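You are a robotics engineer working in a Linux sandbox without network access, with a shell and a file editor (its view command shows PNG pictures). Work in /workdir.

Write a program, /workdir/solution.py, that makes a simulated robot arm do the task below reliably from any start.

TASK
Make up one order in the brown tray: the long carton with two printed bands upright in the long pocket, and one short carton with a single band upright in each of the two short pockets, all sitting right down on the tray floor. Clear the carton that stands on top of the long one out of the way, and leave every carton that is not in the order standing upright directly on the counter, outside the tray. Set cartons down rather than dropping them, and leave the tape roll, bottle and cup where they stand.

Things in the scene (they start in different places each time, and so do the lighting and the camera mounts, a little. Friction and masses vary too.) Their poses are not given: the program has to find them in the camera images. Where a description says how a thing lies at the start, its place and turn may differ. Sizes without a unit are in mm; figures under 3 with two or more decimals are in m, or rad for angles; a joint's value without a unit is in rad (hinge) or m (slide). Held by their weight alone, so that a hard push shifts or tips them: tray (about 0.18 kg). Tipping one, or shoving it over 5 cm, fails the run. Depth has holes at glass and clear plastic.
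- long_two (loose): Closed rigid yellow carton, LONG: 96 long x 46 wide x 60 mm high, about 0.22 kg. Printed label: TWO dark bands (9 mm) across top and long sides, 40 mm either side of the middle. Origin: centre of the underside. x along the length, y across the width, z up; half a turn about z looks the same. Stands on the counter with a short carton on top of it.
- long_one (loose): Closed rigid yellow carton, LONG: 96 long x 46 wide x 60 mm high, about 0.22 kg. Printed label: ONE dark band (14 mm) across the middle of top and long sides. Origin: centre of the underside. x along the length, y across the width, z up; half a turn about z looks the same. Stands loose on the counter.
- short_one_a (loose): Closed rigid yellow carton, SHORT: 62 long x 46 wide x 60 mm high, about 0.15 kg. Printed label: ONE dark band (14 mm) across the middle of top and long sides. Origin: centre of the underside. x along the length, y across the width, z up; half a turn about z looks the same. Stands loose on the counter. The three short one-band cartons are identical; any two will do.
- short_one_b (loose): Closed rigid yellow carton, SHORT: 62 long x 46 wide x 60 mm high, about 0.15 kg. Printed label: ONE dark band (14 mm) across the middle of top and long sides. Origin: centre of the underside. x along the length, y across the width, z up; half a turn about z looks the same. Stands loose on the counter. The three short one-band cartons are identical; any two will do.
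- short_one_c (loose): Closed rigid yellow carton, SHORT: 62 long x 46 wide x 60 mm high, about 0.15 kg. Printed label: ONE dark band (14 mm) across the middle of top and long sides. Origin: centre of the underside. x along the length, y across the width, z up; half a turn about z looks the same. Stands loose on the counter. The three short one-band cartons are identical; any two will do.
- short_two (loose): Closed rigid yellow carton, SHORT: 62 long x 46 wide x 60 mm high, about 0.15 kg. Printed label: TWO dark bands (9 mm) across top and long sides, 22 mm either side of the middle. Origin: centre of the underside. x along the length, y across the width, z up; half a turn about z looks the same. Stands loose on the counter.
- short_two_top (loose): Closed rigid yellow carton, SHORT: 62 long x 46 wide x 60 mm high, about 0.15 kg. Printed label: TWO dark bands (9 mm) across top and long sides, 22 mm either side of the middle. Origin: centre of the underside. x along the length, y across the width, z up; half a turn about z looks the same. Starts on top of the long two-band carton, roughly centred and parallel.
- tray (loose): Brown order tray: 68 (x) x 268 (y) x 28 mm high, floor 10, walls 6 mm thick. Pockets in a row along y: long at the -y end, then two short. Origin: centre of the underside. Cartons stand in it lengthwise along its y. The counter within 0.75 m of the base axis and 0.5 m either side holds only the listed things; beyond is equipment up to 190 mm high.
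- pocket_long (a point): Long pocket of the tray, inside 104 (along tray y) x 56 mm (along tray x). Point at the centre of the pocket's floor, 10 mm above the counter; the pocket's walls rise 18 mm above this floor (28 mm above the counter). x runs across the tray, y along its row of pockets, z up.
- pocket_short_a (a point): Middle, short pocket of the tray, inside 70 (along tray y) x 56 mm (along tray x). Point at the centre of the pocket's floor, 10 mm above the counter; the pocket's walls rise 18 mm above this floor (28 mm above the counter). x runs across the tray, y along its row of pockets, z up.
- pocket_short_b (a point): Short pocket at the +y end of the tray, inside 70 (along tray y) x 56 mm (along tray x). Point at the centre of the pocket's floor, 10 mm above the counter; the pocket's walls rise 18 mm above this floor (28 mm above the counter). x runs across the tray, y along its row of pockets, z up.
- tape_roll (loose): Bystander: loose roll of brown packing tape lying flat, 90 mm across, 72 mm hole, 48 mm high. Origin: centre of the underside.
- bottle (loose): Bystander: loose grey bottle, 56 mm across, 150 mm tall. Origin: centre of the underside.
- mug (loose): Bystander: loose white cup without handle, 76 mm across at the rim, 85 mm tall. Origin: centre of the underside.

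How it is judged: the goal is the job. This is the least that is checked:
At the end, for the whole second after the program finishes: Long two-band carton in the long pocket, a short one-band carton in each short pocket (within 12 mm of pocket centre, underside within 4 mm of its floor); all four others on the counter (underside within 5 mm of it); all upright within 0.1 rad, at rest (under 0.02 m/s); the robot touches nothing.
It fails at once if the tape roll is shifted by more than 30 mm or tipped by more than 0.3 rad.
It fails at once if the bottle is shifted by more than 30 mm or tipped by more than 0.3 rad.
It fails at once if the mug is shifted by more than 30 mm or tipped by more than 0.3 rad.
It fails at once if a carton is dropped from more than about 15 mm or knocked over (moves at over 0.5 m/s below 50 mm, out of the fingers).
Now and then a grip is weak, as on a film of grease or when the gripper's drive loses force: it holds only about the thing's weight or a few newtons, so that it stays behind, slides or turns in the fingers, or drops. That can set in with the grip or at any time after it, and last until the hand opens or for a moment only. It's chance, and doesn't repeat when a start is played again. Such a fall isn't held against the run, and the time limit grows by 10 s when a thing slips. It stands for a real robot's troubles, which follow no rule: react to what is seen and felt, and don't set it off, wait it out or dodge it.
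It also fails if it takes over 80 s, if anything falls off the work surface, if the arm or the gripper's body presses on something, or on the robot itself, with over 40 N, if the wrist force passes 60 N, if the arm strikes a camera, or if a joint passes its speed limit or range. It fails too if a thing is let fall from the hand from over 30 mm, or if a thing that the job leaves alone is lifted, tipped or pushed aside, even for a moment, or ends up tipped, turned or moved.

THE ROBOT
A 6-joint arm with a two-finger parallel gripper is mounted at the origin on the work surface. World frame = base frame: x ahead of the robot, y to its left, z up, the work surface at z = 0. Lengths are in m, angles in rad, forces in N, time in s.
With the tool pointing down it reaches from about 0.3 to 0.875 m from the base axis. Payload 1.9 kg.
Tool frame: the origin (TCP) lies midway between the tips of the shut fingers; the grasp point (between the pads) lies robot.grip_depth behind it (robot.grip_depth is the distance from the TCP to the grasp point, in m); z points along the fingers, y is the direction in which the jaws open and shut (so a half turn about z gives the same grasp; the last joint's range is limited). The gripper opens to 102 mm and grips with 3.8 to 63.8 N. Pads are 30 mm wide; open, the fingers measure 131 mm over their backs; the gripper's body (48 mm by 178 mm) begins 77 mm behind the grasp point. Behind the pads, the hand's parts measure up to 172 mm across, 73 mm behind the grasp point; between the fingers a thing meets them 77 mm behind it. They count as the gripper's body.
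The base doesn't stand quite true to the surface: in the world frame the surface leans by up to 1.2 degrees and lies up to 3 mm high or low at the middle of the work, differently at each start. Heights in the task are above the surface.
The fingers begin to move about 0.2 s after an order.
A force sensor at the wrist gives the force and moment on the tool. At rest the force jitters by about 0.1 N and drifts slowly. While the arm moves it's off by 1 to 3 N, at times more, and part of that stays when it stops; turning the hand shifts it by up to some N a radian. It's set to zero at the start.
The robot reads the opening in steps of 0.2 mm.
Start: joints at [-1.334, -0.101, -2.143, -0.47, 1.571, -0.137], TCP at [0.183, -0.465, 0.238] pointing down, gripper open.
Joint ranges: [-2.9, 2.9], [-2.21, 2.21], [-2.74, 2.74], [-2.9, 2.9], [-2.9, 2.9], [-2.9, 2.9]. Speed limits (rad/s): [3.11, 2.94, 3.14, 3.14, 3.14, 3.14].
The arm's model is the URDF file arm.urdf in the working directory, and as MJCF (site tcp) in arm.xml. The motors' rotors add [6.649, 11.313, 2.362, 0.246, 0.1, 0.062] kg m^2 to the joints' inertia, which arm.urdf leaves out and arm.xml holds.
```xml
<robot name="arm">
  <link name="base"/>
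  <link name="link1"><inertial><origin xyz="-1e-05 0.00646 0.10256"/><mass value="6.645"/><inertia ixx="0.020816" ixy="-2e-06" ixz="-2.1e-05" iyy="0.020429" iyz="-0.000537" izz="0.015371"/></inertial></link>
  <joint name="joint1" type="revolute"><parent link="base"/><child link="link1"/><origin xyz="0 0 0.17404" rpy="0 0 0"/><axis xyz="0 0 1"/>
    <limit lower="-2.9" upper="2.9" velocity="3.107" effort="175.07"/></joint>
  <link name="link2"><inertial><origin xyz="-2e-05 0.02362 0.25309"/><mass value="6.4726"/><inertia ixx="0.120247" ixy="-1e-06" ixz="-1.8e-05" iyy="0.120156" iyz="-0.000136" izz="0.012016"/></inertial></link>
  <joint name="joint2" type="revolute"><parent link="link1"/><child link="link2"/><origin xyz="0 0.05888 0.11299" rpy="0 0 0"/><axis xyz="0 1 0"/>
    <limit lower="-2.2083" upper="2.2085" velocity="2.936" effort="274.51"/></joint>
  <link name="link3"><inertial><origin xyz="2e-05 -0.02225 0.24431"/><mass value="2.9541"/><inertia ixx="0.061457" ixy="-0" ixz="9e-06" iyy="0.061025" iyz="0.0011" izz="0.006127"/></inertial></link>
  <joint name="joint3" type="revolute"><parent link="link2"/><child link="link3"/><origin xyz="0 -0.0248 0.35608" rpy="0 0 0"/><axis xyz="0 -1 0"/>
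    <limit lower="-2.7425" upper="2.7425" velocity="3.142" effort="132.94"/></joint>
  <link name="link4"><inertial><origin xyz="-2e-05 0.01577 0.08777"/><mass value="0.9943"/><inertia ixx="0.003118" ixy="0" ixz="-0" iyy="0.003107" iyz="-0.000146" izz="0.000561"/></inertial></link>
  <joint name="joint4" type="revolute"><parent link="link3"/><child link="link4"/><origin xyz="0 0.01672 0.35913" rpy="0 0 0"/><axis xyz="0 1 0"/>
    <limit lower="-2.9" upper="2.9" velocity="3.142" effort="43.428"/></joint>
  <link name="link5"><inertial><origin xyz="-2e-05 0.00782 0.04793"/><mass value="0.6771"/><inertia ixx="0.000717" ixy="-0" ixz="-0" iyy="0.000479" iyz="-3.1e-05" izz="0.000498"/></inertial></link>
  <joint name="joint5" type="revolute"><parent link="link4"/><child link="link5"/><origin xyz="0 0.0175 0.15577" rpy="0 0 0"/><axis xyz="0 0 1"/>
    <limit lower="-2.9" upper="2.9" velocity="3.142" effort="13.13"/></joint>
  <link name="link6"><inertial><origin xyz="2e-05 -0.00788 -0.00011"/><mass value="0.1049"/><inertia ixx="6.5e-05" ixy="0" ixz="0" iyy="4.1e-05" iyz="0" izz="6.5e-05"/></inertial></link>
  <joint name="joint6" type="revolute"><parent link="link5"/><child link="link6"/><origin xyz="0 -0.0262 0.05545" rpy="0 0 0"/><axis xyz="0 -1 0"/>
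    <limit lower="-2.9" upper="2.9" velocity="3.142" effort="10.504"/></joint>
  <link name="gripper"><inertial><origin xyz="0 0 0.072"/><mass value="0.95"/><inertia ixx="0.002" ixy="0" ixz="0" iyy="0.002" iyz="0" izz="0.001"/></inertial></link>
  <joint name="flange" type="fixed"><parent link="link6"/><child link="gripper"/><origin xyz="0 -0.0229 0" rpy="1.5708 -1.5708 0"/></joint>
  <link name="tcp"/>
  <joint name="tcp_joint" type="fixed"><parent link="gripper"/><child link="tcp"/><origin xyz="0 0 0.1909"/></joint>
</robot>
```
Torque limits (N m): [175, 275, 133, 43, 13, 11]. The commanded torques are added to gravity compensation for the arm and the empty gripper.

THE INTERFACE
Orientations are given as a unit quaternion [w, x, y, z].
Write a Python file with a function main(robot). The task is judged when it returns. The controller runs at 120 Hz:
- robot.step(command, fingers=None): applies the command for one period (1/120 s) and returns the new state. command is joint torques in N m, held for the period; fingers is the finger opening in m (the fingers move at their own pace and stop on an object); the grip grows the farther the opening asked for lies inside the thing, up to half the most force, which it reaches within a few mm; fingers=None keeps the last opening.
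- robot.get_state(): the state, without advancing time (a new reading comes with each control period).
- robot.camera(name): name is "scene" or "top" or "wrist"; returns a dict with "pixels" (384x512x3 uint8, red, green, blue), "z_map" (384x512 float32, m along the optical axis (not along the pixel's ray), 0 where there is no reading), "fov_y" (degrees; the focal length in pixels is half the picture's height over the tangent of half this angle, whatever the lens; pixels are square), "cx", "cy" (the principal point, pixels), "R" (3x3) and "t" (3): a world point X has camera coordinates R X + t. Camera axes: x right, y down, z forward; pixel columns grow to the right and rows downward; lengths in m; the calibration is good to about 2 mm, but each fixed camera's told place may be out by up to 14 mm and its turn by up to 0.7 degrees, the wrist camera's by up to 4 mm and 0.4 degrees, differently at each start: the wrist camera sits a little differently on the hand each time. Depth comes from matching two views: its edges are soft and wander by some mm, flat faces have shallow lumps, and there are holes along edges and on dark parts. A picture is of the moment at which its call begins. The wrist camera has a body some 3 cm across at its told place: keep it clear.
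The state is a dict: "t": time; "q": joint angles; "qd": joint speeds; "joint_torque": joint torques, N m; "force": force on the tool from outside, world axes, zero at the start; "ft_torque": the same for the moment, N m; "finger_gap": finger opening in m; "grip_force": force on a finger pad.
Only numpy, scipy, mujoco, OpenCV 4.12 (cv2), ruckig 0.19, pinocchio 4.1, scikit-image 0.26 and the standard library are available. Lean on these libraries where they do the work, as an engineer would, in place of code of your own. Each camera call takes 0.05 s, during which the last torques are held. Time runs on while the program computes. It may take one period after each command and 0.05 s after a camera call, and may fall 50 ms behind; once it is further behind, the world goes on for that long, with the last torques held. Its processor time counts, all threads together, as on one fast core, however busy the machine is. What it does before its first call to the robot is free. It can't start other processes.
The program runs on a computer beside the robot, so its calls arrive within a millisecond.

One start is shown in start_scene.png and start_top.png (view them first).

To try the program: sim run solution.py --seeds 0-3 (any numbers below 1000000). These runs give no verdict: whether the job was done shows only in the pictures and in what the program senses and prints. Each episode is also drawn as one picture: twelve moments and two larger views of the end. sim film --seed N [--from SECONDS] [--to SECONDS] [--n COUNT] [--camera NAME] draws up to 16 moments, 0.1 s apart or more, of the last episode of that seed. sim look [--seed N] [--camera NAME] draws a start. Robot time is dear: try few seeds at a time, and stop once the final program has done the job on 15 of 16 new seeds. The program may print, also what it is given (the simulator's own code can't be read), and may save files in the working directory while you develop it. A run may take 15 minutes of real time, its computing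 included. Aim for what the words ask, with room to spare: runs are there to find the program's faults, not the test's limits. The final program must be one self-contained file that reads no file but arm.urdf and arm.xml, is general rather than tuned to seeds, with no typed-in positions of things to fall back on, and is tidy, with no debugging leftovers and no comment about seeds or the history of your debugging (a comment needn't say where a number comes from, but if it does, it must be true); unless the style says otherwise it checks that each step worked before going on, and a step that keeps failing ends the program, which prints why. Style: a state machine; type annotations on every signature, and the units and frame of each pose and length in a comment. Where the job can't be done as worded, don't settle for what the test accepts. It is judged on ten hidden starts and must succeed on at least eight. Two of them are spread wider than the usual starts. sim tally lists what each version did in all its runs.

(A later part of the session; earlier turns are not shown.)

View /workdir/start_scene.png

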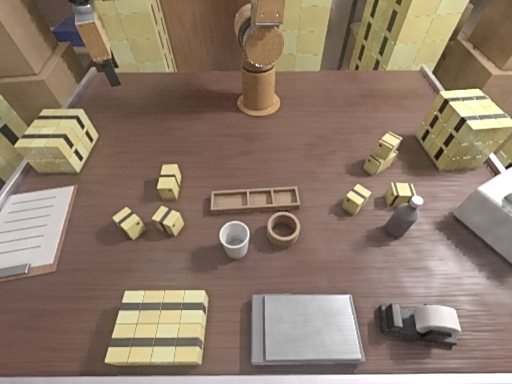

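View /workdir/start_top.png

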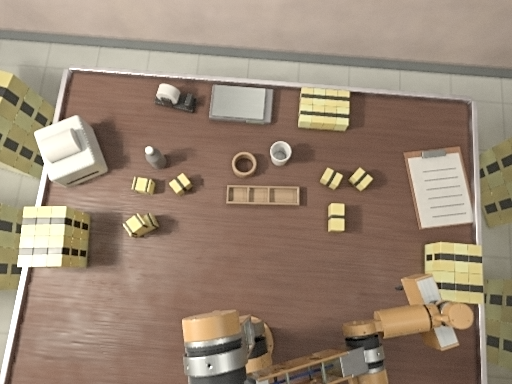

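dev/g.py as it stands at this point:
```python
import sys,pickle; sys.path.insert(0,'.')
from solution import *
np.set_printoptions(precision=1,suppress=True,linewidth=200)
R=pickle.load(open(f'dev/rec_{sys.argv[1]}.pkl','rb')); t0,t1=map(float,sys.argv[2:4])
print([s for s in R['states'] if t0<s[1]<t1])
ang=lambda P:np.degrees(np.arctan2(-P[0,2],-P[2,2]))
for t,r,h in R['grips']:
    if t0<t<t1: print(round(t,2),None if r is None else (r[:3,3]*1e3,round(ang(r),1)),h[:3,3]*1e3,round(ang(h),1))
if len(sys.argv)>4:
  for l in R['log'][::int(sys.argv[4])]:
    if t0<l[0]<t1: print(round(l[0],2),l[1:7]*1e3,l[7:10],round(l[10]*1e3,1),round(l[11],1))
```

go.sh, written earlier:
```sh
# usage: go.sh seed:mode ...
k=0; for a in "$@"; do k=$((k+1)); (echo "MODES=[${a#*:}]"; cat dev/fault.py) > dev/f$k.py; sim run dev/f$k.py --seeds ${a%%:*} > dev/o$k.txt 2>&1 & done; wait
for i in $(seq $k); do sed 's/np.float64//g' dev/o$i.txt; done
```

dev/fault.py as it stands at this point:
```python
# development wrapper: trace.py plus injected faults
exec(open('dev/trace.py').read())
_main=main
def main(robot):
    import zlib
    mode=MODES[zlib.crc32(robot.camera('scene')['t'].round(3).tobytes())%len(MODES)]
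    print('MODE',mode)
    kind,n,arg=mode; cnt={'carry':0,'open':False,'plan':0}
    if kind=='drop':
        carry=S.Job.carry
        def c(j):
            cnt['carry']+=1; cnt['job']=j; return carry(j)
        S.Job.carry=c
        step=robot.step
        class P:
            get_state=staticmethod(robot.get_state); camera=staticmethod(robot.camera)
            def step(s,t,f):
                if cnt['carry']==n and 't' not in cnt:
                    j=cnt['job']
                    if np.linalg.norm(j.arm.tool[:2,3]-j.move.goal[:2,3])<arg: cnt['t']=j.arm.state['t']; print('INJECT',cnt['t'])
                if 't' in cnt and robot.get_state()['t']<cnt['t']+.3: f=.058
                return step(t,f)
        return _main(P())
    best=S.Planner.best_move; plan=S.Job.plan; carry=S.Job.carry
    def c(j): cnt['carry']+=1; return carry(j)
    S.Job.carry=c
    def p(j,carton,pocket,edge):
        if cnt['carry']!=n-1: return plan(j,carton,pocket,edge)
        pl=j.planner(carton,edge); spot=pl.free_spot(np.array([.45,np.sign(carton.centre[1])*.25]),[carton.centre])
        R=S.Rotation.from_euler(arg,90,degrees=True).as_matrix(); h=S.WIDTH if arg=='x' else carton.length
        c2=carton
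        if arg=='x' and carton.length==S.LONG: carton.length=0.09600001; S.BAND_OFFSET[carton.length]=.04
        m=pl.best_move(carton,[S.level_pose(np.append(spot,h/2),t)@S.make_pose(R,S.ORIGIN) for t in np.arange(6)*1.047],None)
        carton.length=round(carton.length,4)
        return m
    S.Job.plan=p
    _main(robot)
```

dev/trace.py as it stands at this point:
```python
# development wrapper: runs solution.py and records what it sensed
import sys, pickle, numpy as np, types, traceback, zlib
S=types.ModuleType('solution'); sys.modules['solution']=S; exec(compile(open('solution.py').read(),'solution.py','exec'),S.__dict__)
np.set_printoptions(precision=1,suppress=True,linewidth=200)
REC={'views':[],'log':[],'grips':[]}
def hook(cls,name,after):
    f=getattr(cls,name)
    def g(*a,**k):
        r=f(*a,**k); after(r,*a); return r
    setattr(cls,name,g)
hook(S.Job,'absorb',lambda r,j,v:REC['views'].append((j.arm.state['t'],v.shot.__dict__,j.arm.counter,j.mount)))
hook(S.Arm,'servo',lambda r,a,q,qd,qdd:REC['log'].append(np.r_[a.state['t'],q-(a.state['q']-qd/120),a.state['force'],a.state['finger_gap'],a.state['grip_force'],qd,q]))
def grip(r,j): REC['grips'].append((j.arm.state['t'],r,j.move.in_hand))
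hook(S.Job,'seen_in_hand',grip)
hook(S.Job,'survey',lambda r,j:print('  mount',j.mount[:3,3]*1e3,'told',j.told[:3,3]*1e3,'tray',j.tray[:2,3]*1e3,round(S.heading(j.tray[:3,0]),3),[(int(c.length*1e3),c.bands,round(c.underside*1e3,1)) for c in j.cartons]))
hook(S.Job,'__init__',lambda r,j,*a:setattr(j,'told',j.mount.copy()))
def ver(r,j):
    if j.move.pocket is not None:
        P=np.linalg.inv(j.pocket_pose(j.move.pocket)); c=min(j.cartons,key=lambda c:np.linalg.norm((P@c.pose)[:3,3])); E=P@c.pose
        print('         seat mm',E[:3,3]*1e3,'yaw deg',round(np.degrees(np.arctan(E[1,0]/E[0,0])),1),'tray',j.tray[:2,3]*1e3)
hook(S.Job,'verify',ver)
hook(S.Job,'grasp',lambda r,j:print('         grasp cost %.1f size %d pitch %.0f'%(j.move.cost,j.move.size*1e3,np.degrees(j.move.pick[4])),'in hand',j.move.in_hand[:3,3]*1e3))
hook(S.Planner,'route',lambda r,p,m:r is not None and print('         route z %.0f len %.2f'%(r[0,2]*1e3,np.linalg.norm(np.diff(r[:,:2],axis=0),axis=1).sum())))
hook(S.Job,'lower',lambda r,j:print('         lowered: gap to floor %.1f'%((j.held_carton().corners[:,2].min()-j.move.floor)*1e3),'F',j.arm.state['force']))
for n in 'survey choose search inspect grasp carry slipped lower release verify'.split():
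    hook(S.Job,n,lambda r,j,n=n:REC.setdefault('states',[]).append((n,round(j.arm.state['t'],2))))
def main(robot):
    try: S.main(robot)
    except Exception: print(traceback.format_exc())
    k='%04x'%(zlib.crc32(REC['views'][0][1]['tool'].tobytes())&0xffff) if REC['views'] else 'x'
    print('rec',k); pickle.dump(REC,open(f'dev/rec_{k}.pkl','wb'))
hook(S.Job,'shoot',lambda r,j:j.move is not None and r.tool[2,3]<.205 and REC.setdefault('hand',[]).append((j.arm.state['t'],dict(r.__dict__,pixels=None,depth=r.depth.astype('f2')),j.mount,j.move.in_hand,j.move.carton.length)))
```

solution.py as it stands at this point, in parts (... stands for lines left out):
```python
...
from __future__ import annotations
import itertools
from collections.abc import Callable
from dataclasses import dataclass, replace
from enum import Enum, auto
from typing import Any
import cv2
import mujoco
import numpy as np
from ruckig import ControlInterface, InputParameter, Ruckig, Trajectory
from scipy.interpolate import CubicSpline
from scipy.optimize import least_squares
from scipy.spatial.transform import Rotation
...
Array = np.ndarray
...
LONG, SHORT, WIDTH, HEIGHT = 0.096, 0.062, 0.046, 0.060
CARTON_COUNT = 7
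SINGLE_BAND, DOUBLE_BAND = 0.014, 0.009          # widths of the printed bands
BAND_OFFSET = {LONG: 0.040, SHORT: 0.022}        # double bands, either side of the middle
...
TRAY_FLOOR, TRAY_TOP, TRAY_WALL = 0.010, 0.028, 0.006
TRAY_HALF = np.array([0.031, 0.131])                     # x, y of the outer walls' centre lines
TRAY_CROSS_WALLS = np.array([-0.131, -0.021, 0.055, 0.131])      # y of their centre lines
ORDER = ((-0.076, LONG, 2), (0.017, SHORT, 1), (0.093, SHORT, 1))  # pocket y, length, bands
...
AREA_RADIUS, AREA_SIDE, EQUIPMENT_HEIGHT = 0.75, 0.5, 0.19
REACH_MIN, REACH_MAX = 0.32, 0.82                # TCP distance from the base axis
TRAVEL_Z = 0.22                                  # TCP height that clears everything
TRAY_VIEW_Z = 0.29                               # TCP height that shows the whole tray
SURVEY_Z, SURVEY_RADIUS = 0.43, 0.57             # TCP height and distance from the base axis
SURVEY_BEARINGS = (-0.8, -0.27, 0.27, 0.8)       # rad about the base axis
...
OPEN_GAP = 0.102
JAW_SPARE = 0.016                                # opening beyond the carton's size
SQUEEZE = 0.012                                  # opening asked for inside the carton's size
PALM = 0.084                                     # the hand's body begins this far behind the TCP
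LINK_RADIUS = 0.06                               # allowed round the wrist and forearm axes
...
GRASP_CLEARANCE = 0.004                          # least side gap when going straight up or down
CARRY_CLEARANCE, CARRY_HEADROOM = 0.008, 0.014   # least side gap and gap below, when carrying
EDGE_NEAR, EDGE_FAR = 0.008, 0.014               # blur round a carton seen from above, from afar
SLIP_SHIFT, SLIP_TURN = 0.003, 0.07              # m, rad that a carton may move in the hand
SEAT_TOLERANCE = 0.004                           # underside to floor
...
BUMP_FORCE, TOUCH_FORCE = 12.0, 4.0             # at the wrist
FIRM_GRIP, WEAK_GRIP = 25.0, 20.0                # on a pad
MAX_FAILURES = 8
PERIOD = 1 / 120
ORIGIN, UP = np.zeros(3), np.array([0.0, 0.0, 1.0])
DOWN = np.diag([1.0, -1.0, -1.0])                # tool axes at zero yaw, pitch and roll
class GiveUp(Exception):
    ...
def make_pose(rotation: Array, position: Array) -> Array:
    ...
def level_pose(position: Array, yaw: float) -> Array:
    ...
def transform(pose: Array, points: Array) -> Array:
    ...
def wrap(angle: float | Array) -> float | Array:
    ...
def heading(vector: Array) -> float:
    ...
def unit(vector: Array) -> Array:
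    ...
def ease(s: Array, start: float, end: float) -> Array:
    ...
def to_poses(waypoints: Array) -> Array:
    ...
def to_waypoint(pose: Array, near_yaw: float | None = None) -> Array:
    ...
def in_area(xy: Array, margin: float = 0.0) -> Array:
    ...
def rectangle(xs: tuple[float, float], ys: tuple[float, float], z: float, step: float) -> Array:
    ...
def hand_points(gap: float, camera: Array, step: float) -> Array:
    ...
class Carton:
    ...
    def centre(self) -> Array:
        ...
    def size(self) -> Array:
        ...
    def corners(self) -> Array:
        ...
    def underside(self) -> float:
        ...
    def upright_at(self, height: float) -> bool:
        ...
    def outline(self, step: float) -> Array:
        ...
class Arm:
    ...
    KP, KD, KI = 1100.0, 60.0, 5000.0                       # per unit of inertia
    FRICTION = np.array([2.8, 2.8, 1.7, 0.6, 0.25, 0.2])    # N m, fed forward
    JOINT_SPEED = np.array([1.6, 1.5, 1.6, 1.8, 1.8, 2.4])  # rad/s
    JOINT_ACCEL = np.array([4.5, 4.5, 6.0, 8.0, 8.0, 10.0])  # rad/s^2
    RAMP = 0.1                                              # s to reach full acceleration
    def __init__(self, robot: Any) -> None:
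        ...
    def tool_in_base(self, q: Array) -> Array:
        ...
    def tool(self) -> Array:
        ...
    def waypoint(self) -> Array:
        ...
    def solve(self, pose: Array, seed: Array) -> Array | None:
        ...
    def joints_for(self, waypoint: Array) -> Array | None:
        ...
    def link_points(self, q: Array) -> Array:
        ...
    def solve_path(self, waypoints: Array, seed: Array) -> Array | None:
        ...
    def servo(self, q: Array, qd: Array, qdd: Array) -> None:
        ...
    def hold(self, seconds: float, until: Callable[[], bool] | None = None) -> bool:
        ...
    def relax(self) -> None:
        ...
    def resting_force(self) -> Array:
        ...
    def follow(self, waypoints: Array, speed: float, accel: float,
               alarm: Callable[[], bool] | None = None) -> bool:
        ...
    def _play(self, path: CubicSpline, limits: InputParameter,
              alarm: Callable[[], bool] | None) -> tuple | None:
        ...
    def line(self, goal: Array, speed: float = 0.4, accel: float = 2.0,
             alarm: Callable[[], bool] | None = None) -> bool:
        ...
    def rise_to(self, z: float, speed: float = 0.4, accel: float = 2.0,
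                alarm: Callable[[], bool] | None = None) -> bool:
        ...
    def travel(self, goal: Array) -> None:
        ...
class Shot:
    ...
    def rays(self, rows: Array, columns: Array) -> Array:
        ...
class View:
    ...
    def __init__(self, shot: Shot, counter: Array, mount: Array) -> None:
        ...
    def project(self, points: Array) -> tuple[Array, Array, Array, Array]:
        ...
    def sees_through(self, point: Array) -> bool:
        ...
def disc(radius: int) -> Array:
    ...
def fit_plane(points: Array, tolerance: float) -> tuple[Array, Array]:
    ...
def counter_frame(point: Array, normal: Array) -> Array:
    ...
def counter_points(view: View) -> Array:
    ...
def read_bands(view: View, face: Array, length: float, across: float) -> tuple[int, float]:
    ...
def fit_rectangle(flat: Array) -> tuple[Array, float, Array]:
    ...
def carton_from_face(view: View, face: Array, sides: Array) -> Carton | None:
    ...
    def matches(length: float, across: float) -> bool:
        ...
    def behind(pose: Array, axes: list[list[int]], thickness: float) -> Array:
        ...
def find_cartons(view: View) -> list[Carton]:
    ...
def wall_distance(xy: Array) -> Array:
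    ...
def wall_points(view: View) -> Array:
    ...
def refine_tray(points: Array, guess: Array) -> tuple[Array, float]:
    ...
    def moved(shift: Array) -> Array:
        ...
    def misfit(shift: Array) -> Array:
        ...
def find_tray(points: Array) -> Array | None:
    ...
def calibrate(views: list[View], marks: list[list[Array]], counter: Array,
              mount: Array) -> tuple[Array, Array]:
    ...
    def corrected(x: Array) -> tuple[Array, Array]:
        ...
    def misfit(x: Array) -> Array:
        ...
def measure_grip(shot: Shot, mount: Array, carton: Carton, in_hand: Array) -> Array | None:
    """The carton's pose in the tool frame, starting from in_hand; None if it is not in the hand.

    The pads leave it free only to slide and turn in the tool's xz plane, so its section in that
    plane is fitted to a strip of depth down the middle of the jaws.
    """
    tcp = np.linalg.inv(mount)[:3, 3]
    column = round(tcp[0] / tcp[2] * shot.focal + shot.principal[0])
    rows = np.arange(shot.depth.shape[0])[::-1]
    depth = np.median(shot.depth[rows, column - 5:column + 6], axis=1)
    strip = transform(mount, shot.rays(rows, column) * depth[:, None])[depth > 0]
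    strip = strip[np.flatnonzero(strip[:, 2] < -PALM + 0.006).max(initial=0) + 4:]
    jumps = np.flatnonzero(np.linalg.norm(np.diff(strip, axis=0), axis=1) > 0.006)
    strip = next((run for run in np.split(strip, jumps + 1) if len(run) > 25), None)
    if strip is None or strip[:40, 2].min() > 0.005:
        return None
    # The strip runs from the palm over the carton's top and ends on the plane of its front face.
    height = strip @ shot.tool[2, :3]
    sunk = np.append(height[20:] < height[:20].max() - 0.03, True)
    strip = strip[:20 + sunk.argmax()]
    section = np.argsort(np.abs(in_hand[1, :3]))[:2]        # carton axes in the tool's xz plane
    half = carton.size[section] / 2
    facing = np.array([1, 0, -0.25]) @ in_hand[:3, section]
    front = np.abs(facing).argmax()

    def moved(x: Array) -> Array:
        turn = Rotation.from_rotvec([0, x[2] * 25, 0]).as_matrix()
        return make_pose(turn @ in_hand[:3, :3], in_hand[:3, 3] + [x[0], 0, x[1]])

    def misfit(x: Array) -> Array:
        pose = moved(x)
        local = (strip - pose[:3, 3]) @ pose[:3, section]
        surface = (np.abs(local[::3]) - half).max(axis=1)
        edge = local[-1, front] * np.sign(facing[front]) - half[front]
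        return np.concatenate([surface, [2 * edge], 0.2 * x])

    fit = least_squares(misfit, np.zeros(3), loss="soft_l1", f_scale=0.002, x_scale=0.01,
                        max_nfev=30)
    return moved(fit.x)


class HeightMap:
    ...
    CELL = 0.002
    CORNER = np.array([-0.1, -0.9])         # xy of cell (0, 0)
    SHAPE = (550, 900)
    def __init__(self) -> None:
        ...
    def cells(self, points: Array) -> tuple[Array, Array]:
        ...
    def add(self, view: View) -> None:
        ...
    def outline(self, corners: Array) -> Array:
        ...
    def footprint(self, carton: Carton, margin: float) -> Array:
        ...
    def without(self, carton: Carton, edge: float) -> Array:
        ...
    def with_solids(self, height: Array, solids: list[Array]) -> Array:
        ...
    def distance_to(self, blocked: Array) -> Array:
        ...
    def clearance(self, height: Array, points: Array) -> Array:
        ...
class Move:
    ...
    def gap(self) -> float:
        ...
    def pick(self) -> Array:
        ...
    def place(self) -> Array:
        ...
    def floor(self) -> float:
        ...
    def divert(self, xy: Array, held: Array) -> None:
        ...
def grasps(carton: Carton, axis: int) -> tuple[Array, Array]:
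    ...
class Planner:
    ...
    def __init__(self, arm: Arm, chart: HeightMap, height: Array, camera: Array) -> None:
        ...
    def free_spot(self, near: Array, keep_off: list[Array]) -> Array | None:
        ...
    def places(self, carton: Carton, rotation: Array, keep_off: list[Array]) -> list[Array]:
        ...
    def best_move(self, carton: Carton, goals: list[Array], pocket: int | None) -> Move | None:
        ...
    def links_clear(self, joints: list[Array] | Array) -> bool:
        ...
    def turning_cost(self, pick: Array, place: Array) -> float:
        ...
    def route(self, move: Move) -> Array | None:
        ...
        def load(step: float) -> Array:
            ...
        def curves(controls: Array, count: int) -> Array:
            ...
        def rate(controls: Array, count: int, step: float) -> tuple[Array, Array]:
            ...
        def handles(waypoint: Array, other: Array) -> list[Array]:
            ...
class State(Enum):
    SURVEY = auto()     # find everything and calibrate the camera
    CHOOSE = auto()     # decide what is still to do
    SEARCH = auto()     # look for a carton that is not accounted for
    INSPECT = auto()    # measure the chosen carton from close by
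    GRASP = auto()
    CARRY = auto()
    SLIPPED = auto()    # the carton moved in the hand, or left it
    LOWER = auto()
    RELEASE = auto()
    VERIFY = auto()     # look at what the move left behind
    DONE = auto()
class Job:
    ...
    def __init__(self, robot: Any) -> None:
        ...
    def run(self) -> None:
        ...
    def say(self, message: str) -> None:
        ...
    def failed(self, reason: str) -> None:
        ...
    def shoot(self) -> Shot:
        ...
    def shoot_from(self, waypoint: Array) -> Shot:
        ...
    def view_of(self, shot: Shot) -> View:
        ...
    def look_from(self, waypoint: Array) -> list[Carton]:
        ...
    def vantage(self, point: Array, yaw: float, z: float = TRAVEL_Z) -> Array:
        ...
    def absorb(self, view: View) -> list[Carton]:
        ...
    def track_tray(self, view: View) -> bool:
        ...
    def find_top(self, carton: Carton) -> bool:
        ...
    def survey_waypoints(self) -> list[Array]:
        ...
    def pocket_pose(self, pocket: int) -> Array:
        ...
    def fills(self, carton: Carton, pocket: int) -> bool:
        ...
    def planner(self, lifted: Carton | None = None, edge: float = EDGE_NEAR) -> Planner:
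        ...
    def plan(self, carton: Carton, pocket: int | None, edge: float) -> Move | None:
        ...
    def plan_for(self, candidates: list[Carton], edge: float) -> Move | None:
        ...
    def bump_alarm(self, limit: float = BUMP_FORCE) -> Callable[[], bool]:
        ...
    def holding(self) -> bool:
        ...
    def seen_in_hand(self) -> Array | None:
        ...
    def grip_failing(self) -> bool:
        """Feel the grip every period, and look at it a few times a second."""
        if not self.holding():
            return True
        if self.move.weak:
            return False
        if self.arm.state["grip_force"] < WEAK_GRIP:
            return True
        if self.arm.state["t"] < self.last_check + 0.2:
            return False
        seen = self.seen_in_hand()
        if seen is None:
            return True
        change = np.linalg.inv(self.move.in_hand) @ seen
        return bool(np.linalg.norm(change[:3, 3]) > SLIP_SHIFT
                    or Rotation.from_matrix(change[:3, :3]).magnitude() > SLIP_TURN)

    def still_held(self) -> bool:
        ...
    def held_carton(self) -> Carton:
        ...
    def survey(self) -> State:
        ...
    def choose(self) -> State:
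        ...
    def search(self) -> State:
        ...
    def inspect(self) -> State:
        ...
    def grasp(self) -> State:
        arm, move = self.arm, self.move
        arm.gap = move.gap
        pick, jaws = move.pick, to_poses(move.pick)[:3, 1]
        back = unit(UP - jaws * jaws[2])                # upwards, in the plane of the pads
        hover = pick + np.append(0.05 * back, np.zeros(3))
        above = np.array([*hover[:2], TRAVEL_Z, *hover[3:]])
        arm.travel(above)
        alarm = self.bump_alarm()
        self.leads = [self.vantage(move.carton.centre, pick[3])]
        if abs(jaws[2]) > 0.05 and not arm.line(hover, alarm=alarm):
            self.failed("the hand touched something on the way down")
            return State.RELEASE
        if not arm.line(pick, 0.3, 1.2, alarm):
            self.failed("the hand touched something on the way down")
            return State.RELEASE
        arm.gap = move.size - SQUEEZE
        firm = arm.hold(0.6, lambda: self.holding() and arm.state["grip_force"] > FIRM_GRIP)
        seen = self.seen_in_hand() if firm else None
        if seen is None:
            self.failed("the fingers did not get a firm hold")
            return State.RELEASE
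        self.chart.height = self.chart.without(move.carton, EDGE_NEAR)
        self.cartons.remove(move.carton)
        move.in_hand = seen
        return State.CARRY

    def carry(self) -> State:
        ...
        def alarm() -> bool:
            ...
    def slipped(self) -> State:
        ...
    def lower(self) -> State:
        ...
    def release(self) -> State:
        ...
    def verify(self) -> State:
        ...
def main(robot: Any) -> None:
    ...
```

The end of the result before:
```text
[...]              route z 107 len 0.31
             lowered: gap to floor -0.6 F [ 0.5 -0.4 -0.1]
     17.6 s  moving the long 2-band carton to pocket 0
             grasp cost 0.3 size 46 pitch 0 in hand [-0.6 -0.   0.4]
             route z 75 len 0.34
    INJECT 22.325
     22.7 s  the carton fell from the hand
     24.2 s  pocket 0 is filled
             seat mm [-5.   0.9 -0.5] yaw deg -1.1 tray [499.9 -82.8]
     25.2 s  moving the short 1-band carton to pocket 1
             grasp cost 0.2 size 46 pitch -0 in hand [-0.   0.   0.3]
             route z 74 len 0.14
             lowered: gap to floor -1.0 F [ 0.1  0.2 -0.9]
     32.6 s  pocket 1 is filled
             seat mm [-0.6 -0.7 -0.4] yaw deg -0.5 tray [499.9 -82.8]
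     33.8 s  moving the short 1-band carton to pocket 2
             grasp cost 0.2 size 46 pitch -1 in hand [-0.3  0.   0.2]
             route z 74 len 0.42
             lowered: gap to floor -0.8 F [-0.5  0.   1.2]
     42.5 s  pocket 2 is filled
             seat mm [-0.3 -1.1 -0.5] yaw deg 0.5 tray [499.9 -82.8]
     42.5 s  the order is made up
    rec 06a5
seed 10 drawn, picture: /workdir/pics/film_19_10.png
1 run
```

```bash
cd /workdir; ls -la dev/*.pkl | head -20; sim film --seed 1 --from 52.6 --to 54.2 --n 8 --camera wrist; python - <<'E'
import pickle,io,numpy as np,sys
sys.path.insert(0,'.')
u=pickle._Unpickler(open('dev/rec_96bb.pkl','rb'))
try: u.load()
except Exception as e: print(repr(e))
print(len(u.metastack),[len(m) for m in u.metastack])
top=u.metastack[1]; R=dict(zip(top[::2],top[1::2])); print(R.keys())
pickle.dump({k:v for k,v in R.items()},open('dev/rec_tmp.pkl','wb'))
E
python dev/g.py tmp 53.2 53.8 3
```

```text
-rw-r--r-- 1 agent agent 21578965 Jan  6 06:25 dev/probe_0.pkl
-rw-r--r-- 1 agent agent 45292330 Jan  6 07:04 dev/rec_06a5.pkl
-rw-r--r-- 1 agent agent 28667476 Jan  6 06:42 dev/rec_1ce8.pkl
-rw-r--r-- 1 agent agent 64269940 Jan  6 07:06 dev/rec_55c4.pkl
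-rw-r--r-- 1 agent agent 49008206 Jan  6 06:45 dev/rec_5ab9.pkl
-rw-r--r-- 1 agent agent 67108864 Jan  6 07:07 dev/rec_84da.pkl
-rw-r--r-- 1 agent agent 66274005 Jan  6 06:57 dev/rec_8d6b.pkl
-rw-r--r-- 1 agent agent 67108864 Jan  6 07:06 dev/rec_96bb.pkl
-rw-r--r-- 1 agent agent 61486928 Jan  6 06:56 dev/rec_9ede.pkl
-rw-r--r-- 1 agent agent 21069699 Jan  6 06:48 dev/rec_a04e.pkl
-rw-r--r-- 1 agent agent 49021986 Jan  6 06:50 dev/rec_c1b0.pkl
-rw-r--r-- 1 agent agent 45346502 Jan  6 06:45 dev/rec_c489.pkl
-rw-r--r-- 1 agent agent 28744694 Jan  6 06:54 dev/rec_f3a6.pkl
picture: /workdir/pics/part_1_1.png
EOFError()
5 [1, 10, 78, 2, 4]
dict_keys(['views', 'log', 'grips', 'states', 'hand'])
[('grasp', 53.55)]
53.55 None [0. 0. 0.] -0.0
53.22 [ 0.1  0.2  0.1  0.2 -0.1  0.6] [ 0.4  0.6 -0. ] 62.0 0.0
53.24 [ 0.1  0.2  0.1  0.3 -0.1  0.6] [0.4 0.6 0.5] 62.0 0.0
53.27 [ 0.1  0.2  0.1  0.2 -0.1  0.6] [0.4 0.5 0.5] 62.0 0.0
53.29 [ 0.1  0.1  0.1  0.2 -0.1  0.6] [0.3 0.6 0.6] 62.0 0.0
53.32 [ 0.1  0.1  0.1  0.3 -0.1  0.6] [0.3 0.4 0.7] 62.0 0.0
53.34 [ 0.   0.1  0.1  0.2 -0.1  0.6] [0.4 0.5 0.5] 62.0 0.0
53.37 [ 0.   0.1  0.1  0.3 -0.1  0.6] [0.3 0.7 0.5] 62.0 0.0
53.39 [ 0.   0.1  0.1  0.3 -0.1  0.6] [0.5 0.4 0.3] 62.0 0.0
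53.42 [ 0.   0.   0.1  0.3 -0.1  0.6] [0.3 0.7 0.5] 62.0 0.0
53.44 [ 0.   0.   0.1  0.3 -0.1  0.6] [0.3 0.6 0.3] 62.0 0.0
53.47 [ 0.   0.   0.1  0.3 -0.1  0.6] [0.4 0.7 0.5] 60.9 0.0
53.49 [ 0.   0.   0.1  0.3 -0.   0.6] [0.4 0.5 0.6] 57.1 0.0
53.52 [0.  0.  0.1 0.3 0.  0.5] [0.2 0.6 0.4] 51.8 0.0
53.54 [0.  0.  0.1 0.2 0.1 0.4] [ 0.3 -0.6  0.9] 46.0 20.9
53.62 [0.  0.  0.1 0.3 0.1 0.2] [0.4 0.8 0.4] 46.0 31.8
53.64 [0.  0.  0.1 0.3 0.1 0.2] [0.3 0.7 0.5] 46.0 31.8
53.67 [0.  0.  0.1 0.3 0.1 0.2] [0.3 0.7 0.3] 46.0 31.8
53.69 [0.  0.  0.1 0.3 0.1 0.2] [0.2 0.7 0.8] 46.0 31.8
53.72 [0.  0.  0.1 0.3 0.1 0.2] [0.1 0.7 0.7] 46.0 31.8
53.74 [-0.   0.   0.1  0.3  0.1  0.2] [0.3 0.5 0.6] 46.0 31.8
53.77 [-0.   0.   0.1  0.3  0.1  0.2] [0.3 0.5 0.8] 46.0 31.8
53.79 [-0.   0.   0.1  0.3  0.1  0.2] [0.3 0.6 0.7] 46.0 31.8
```

```bash
cd /workdir; python - <<'E'
import pickle,io,numpy as np,sys,cv2
sys.path.insert(0,'.')
from solution import *
np.set_printoptions(precision=1,suppress=True,linewidth=200)
u=pickle._Unpickler(open('dev/rec_96bb.pkl','rb'))
try: u.load()
except Exception as e: pass
H=[h for h in u.metastack[2] if isinstance(h,tuple)]; print([round(h[0],1) for h in H][-8:])
R=pickle.load(open('dev/rec_tmp.pkl','rb')); print([round(v[0],1) for v in R['views']])
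E
```

View /workdir/pics/part_1_1.png

```text
[46.2, 46.4, 46.6, 46.8, 47.0, 47.1, 48.9, 53.5]
[6.8, 6.9, 7.0, 7.0, 7.0, 7.1, 8.2, 16.7, 17.9, 19.0, 29.2, 31.6, 41.8, 42.9, 50.6, 51.8, 55.2, 55.6, 59.0, 59.5, 62.9, 63.3, 66.7, 67.2, 70.6]
```

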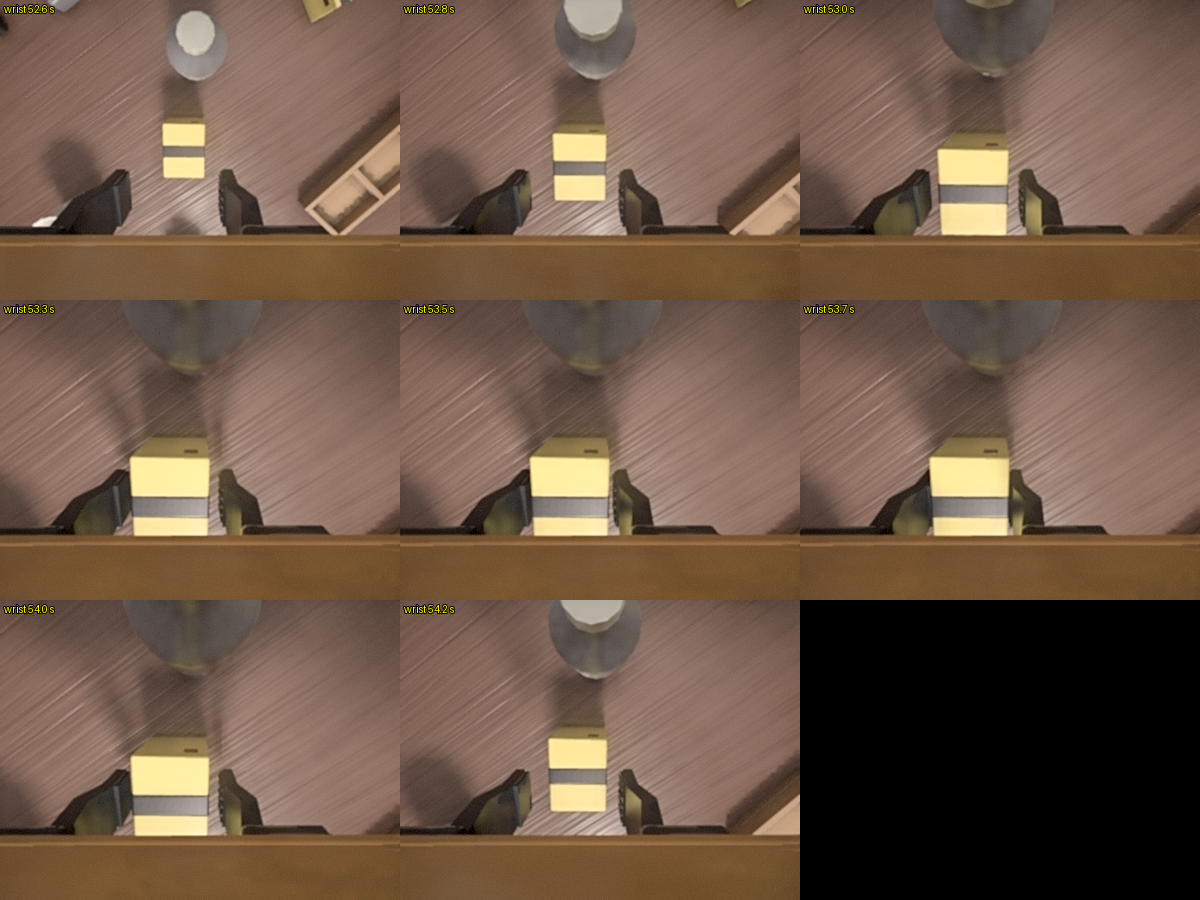

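```bash
cd /workdir; python - <<'E'
exec(open('dev/ed.py').read())
rep("strip[np.flatnonzero(strip[:, 2] < -PALM + 0.006).max(initial=0) + 4:]","strip[np.argmax(strip[:, 2] > -PALM + 0.006) + 3:]")
rep('''        if seen is None:
            return True
''','''        if seen is None:
            return False
''')
rep('''        seen = self.seen_in_hand() if firm else None
        if seen is None:
''','''        if not (firm and self.still_held()):
''')
rep('''        self.cartons.remove(move.carton)
        move.in_hand = seen
''','''        self.cartons.remove(move.carton)
''')
rep("None if it is not in the hand.","None if it does not show.")
open('solution.py','w').write(s)
t=open('dev/trace.py').read()
t=t.replace("depth=r.depth.astype('f2')","depth=r.depth[:,180:280].astype('f2')").replace("v.shot.__dict__","dict(v.shot.__dict__)")
open('dev/trace.py','w').write(t)
E
rm dev/rec_*; bash dev/go.sh "11:('drop',1,0.17)" "12:('drop',2,0.11)" "13:('drop',4,0.08)" "14:('drop',3,0.06)"
```

```text
seed 11: ran (51.38 s, 1.02 s of it while the program computed)
  peaks (forces smoothed over 0.04 s; joint_speed as a share of its limit): {'wrist_N': 3.78, 'joint_speed': 0.76}
  printed:
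    MODE ('drop', 1, 0.17)
      7.2 s  found the tray and 6 cartons
      mount [  71.1   14.7 -170.2] told [  67.9   15.4 -170.2] tray [420.9 -88.6] -0.233 [(96, 1, (0.1)), (62, 2, (59.8)), (62, 1, (0.0)), (62, 1, (0.0)), (62, 2, (0.1)), (62, 1, (-0.1))]
      8.2 s  moving the short 2-band carton to the counter
             grasp cost 0.1 size 46 pitch 0 in hand [ 0.  -0.   0.3]
             route z 109 len 0.26
    INJECT 11.05
     11.5 s  the carton fell from the hand
     15.5 s  moving the long 2-band carton to pocket 0
             grasp cost 0.1 size 46 pitch 0 in hand [-0.3  0.   0.4]
             route z 74 len 0.22
             lowered: gap to floor -1.1 F [ 0.8  0.9 -0.8]
     23.1 s  pocket 0 is filled
             seat mm [ 0.2 -0.5 -0.4] yaw deg 0.5 tray [420.9 -88.6]
     24.7 s  moving the short 1-band carton to pocket 1
             grasp cost 0.2 size 46 pitch -0 in hand [-0.5  0.   0.2]
             route z 164 len 0.44
     26.8 s  the carton is slipping, or met something
             lowered: gap to floor -0.3 F [-0.5  0.9  0.4]
     29.6 s  moving the short 1-band carton to pocket 1
             grasp cost 0.2 size 46 pitch -0 in hand [-0.6  0.   0.2]
             route z 164 len 0.46
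             lowered: gap to floor -0.7 F [ 0.3  0.9 -1.4]
     39.6 s  pocket 1 is filled
             seat mm [ 0.8 -0.4 -0.4] yaw deg 2.1 tray [420.9 -88.6]
     40.9 s  moving the short 1-band carton to pocket 2
             grasp cost 0.1 size 46 pitch 0 in hand [-0.1  0.   0.3]
             route z 82 len 0.56
             lowered: gap to floor -0.7 F [ 0.5  1.  -0.4]
     49.8 s  pocket 2 is filled
             seat mm [ 0.3 -0.6 -0.3] yaw deg -0.9 tray [420.9 -88.6]
     49.8 s  the order is made up
    rec 417d
seed 11 drawn, picture: /workdir/pics/film_21_11.png
1 run
seed 12: ran (60.55 s, 0.82 s of it while the program computed)
  peaks (forces smoothed over 0.04 s; joint_speed as a share of its limit): {'wrist_N': 3.9, 'joint_speed': 0.76}
  printed:
    MODE ('drop', 2, 0.11)
      7.1 s  found the tray and 6 cartons
      mount [  66.4   15.  -170.2] told [  67.9   15.4 -170.2] tray [452.4 -10.7] -0.159 [(62, 1, (0.0)), (62, 2, (59.7)), (96, 1, (0.0)), (62, 1, (-0.2)), (62, 2, (0.0)), (62, 1, (-0.2))]
      8.2 s  moving the short 2-band carton to the counter
             grasp cost 0.1 size 46 pitch 0 in hand [-0.5  0.   0.2]
             route z 106 len 0.28
             lowered: gap to floor -0.4 F [-0.5  0.9  1.4]
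     17.2 s  moving the long 2-band carton to pocket 0
             grasp cost 0.1 size 46 pitch 0 in hand [-0.  -0.   0.3]
             route z 75 len 0.34
    INJECT 20.9917
     21.5 s  the carton fell from the hand
     23.1 s  pocket 0 is not filled
             seat mm [ 81.3 -15.7  17.8] yaw deg 1.3 tray [452.4 -10.7]
     25.5 s  moving the long 2-band carton to the counter
             grasp cost 0.1 size 46 pitch 0 in hand [-0.1  0.   0.4]
             route z 74 len 0.23
             lowered: gap to floor -0.4 F [-0.   0.3  1.6]
     32.6 s  moving the long 2-band carton to pocket 0
             grasp cost 0.1 size 46 pitch 0 in hand [-0.1  0.   0.3]
             route z 74 len 0.32
             lowered: gap to floor -0.4 F [0.6 0.5 2.1]
     41.3 s  pocket 0 is filled
             seat mm [-0.   0.1 -0.3] yaw deg -0.2 tray [452.4 -10.7]
     42.6 s  moving the short 1-band carton to pocket 1
             grasp cost 0.3 size 46 pitch -0 in hand [-0.3  0.   0.1]
             route z 74 len 0.14
             lowered: gap to floor -0.2 F [ 0.4 -0.1  1.7]
     50.2 s  pocket 1 is filled
             seat mm [ 0.7 -0.5 -0.3] yaw deg -0.1 tray [452.4 -10.7]
     51.5 s  moving the short 1-band carton to pocket 2
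             grasp cost 0.3 size 46 pitch -1 in hand [-0.7  0.   0.1]
             route z 74 len 0.25
             lowered: gap to floor -0.3 F [0.5 0.3 0.1]
     59.0 s  pocket 2 is filled
             seat mm [ 0.6 -0.4 -0.3] yaw deg 0.0 tray [452.4 -10.7]
     59.0 s  the order is made up
    rec 5325
seed 12 drawn, picture: /workdir/pics/film_22_12.png
1 run
seed 13: ran (41.69 s, 0.69 s of it while the program computed)
  peaks (forces smoothed over 0.04 s; joint_speed as a share of its limit): {'wrist_N': 4.0, 'joint_speed': 0.76}
  printed:
    MODE ('drop', 4, 0.08)
      7.1 s  found the tray and 6 cartons
      mount [  69.2   13.8 -170.2] told [  67.9   15.4 -170.2] tray [446.  -61.1] -0.118 [(62, 2, (60.1)), (62, 1, (-0.2)), (96, 1, (-0.3)), (62, 1, (-0.2)), (62, 2, (-0.1)), (62, 1, (-0.1))]
      8.4 s  moving the short 2-band carton to the counter
             grasp cost 0.0 size 46 pitch 0 in hand [-0.5  0.  -0.1]
             route z 104 len 0.17
             lowered: gap to floor 0.7 F [0.6 1.1 2.6]
     15.2 s  no clear grasp on the carton at [ 0.5 -0.5  0. ]
     17.1 s  moving the long 2-band carton to pocket 0
             grasp cost 0.1 size 46 pitch 0 in hand [-0.3  0.  -0.3]
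             route z 74 len 0.37
             lowered: gap to floor 0.6 F [1.  0.8 0.1]
     24.7 s  pocket 0 is filled
             seat mm [-0.2 -0.2  0.3] yaw deg 0.6 tray [446.  -61.1]
     25.9 s  moving the short 1-band carton to pocket 1
             grasp cost 0.1 size 46 pitch -1 in hand [-1.   0.  -0.5]
             route z 74 len 0.26
             lowered: gap to floor 0.7 F [0.5 0.  1.2]
     33.5 s  pocket 1 is filled
             seat mm [-0.7 -0.4  0.3] yaw deg 0.2 tray [446.  -61.1]
     34.7 s  moving the short 1-band carton to pocket 2
             grasp cost 0.0 size 46 pitch -0 in hand [-0.5 -0.  -0.4]
             route z 74 len 0.34
    INJECT 38.175
     38.5 s  the carton fell from the hand
     40.1 s  pocket 2 is filled
             seat mm [ 2.1 -3.   0.3] yaw deg -1.0 tray [446.  -61.1]
     40.1 s  the order is made up
    rec 11e1
seed 13 drawn, picture: /workdir/pics/film_23_13.png
1 run
seed 14: ran (79.61 s, 1.74 s of it while the program computed)
  peaks (forces smoothed over 0.04 s; joint_speed as a share of its limit): {'wrist_N': 5.86, 'joint_speed': 0.76}
  printed:
    MODE ('drop', 3, 0.06)
      7.0 s  found the tray and 6 cartons
      mount [  69.8   14.1 -170.2] told [  67.9   15.4 -170.2] tray [444.1  45.4] 0.18 [(62, 1, (-0.1)), (96, 1, (-0.2)), (62, 2, (59.8)), (62, 1, (-0.4)), (62, 0, (-1.1)), (62, 2, (-0.2))]
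      8.7 s  moving the short 2-band carton to the counter
             grasp cost 0.1 size 46 pitch 0 in hand [-0.6  0.   0.3]
             route z 106 len 0.41
             lowered: gap to floor -0.5 F [ 0.3  0.1 -1. ]
     19.0 s  moving the long 2-band carton to pocket 0
             grasp cost 1.4 size 46 pitch 0 in hand [-15.1   0.    0.3]
             route z 74 len 0.28
             lowered: gap to floor -0.4 F [ 0.5  0.4 -1.1]
     26.8 s  pocket 0 is filled
             seat mm [ 0.7  0.1 -0.4] yaw deg 0.0 tray [444.1  45.4]
     28.0 s  moving the short 1-band carton to pocket 1
             grasp cost 0.0 size 46 pitch 0 in hand [-0.2 -0.   0.1]
             route z 74 len 0.32
    INJECT 32.3833
     32.9 s  the carton fell from the hand
     34.5 s  pocket 1 is not filled
     35.6 s  the tray has moved 3 mm
             seat mm [-1.2  8.9  3.9] yaw deg -0.0 tray [442.   43.9]
     38.1 s  moving the short 1-band carton to the counter
             grasp cost 3.2 size 60 pitch 0 in hand [ 0.3  0.  13.4]
             route z 88 len 0.26
             lowered: gap to floor -0.5 F [-0.5 -0.2  2.4]
     48.4 s  moving the short 1-band carton to the counter
             grasp cost 4.2 size 62 pitch -45 in hand [-5.9  0.   5.4]
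             route z 67 len 0.01
             lowered: gap to floor 1.0 F [-0.8 -1.4  6.1]
     59.0 s  moving the short 1-band carton to pocket 1
             grasp cost 0.2 size 46 pitch -0 in hand [ 0.  -0.   0.1]
             route z 104 len 0.24
             lowered: gap to floor -0.5 F [-0.1  0.1 -0.9]
     67.3 s  pocket 1 is filled
             seat mm [ 0.3 -0.4 -0.3] yaw deg 2.0 tray [442.   43.9]
     68.6 s  moving the short 1-band carton to pocket 2
             grasp cost 0.3 size 46 pitch 0 in hand [-0.4  0.   0.2]
             route z 116 len 0.39
             lowered: gap to floor -0.3 F [0.3 0.2 0.5]
     78.1 s  pocket 2 is filled
             seat mm [ 0.7 -0.4 -0.3] yaw deg -0.9 tray [442.   43.9]
     78.1 s  the order is made up
    rec 9a32
seed 14 drawn, picture: /workdir/pics/film_24_14.png
1 run
```

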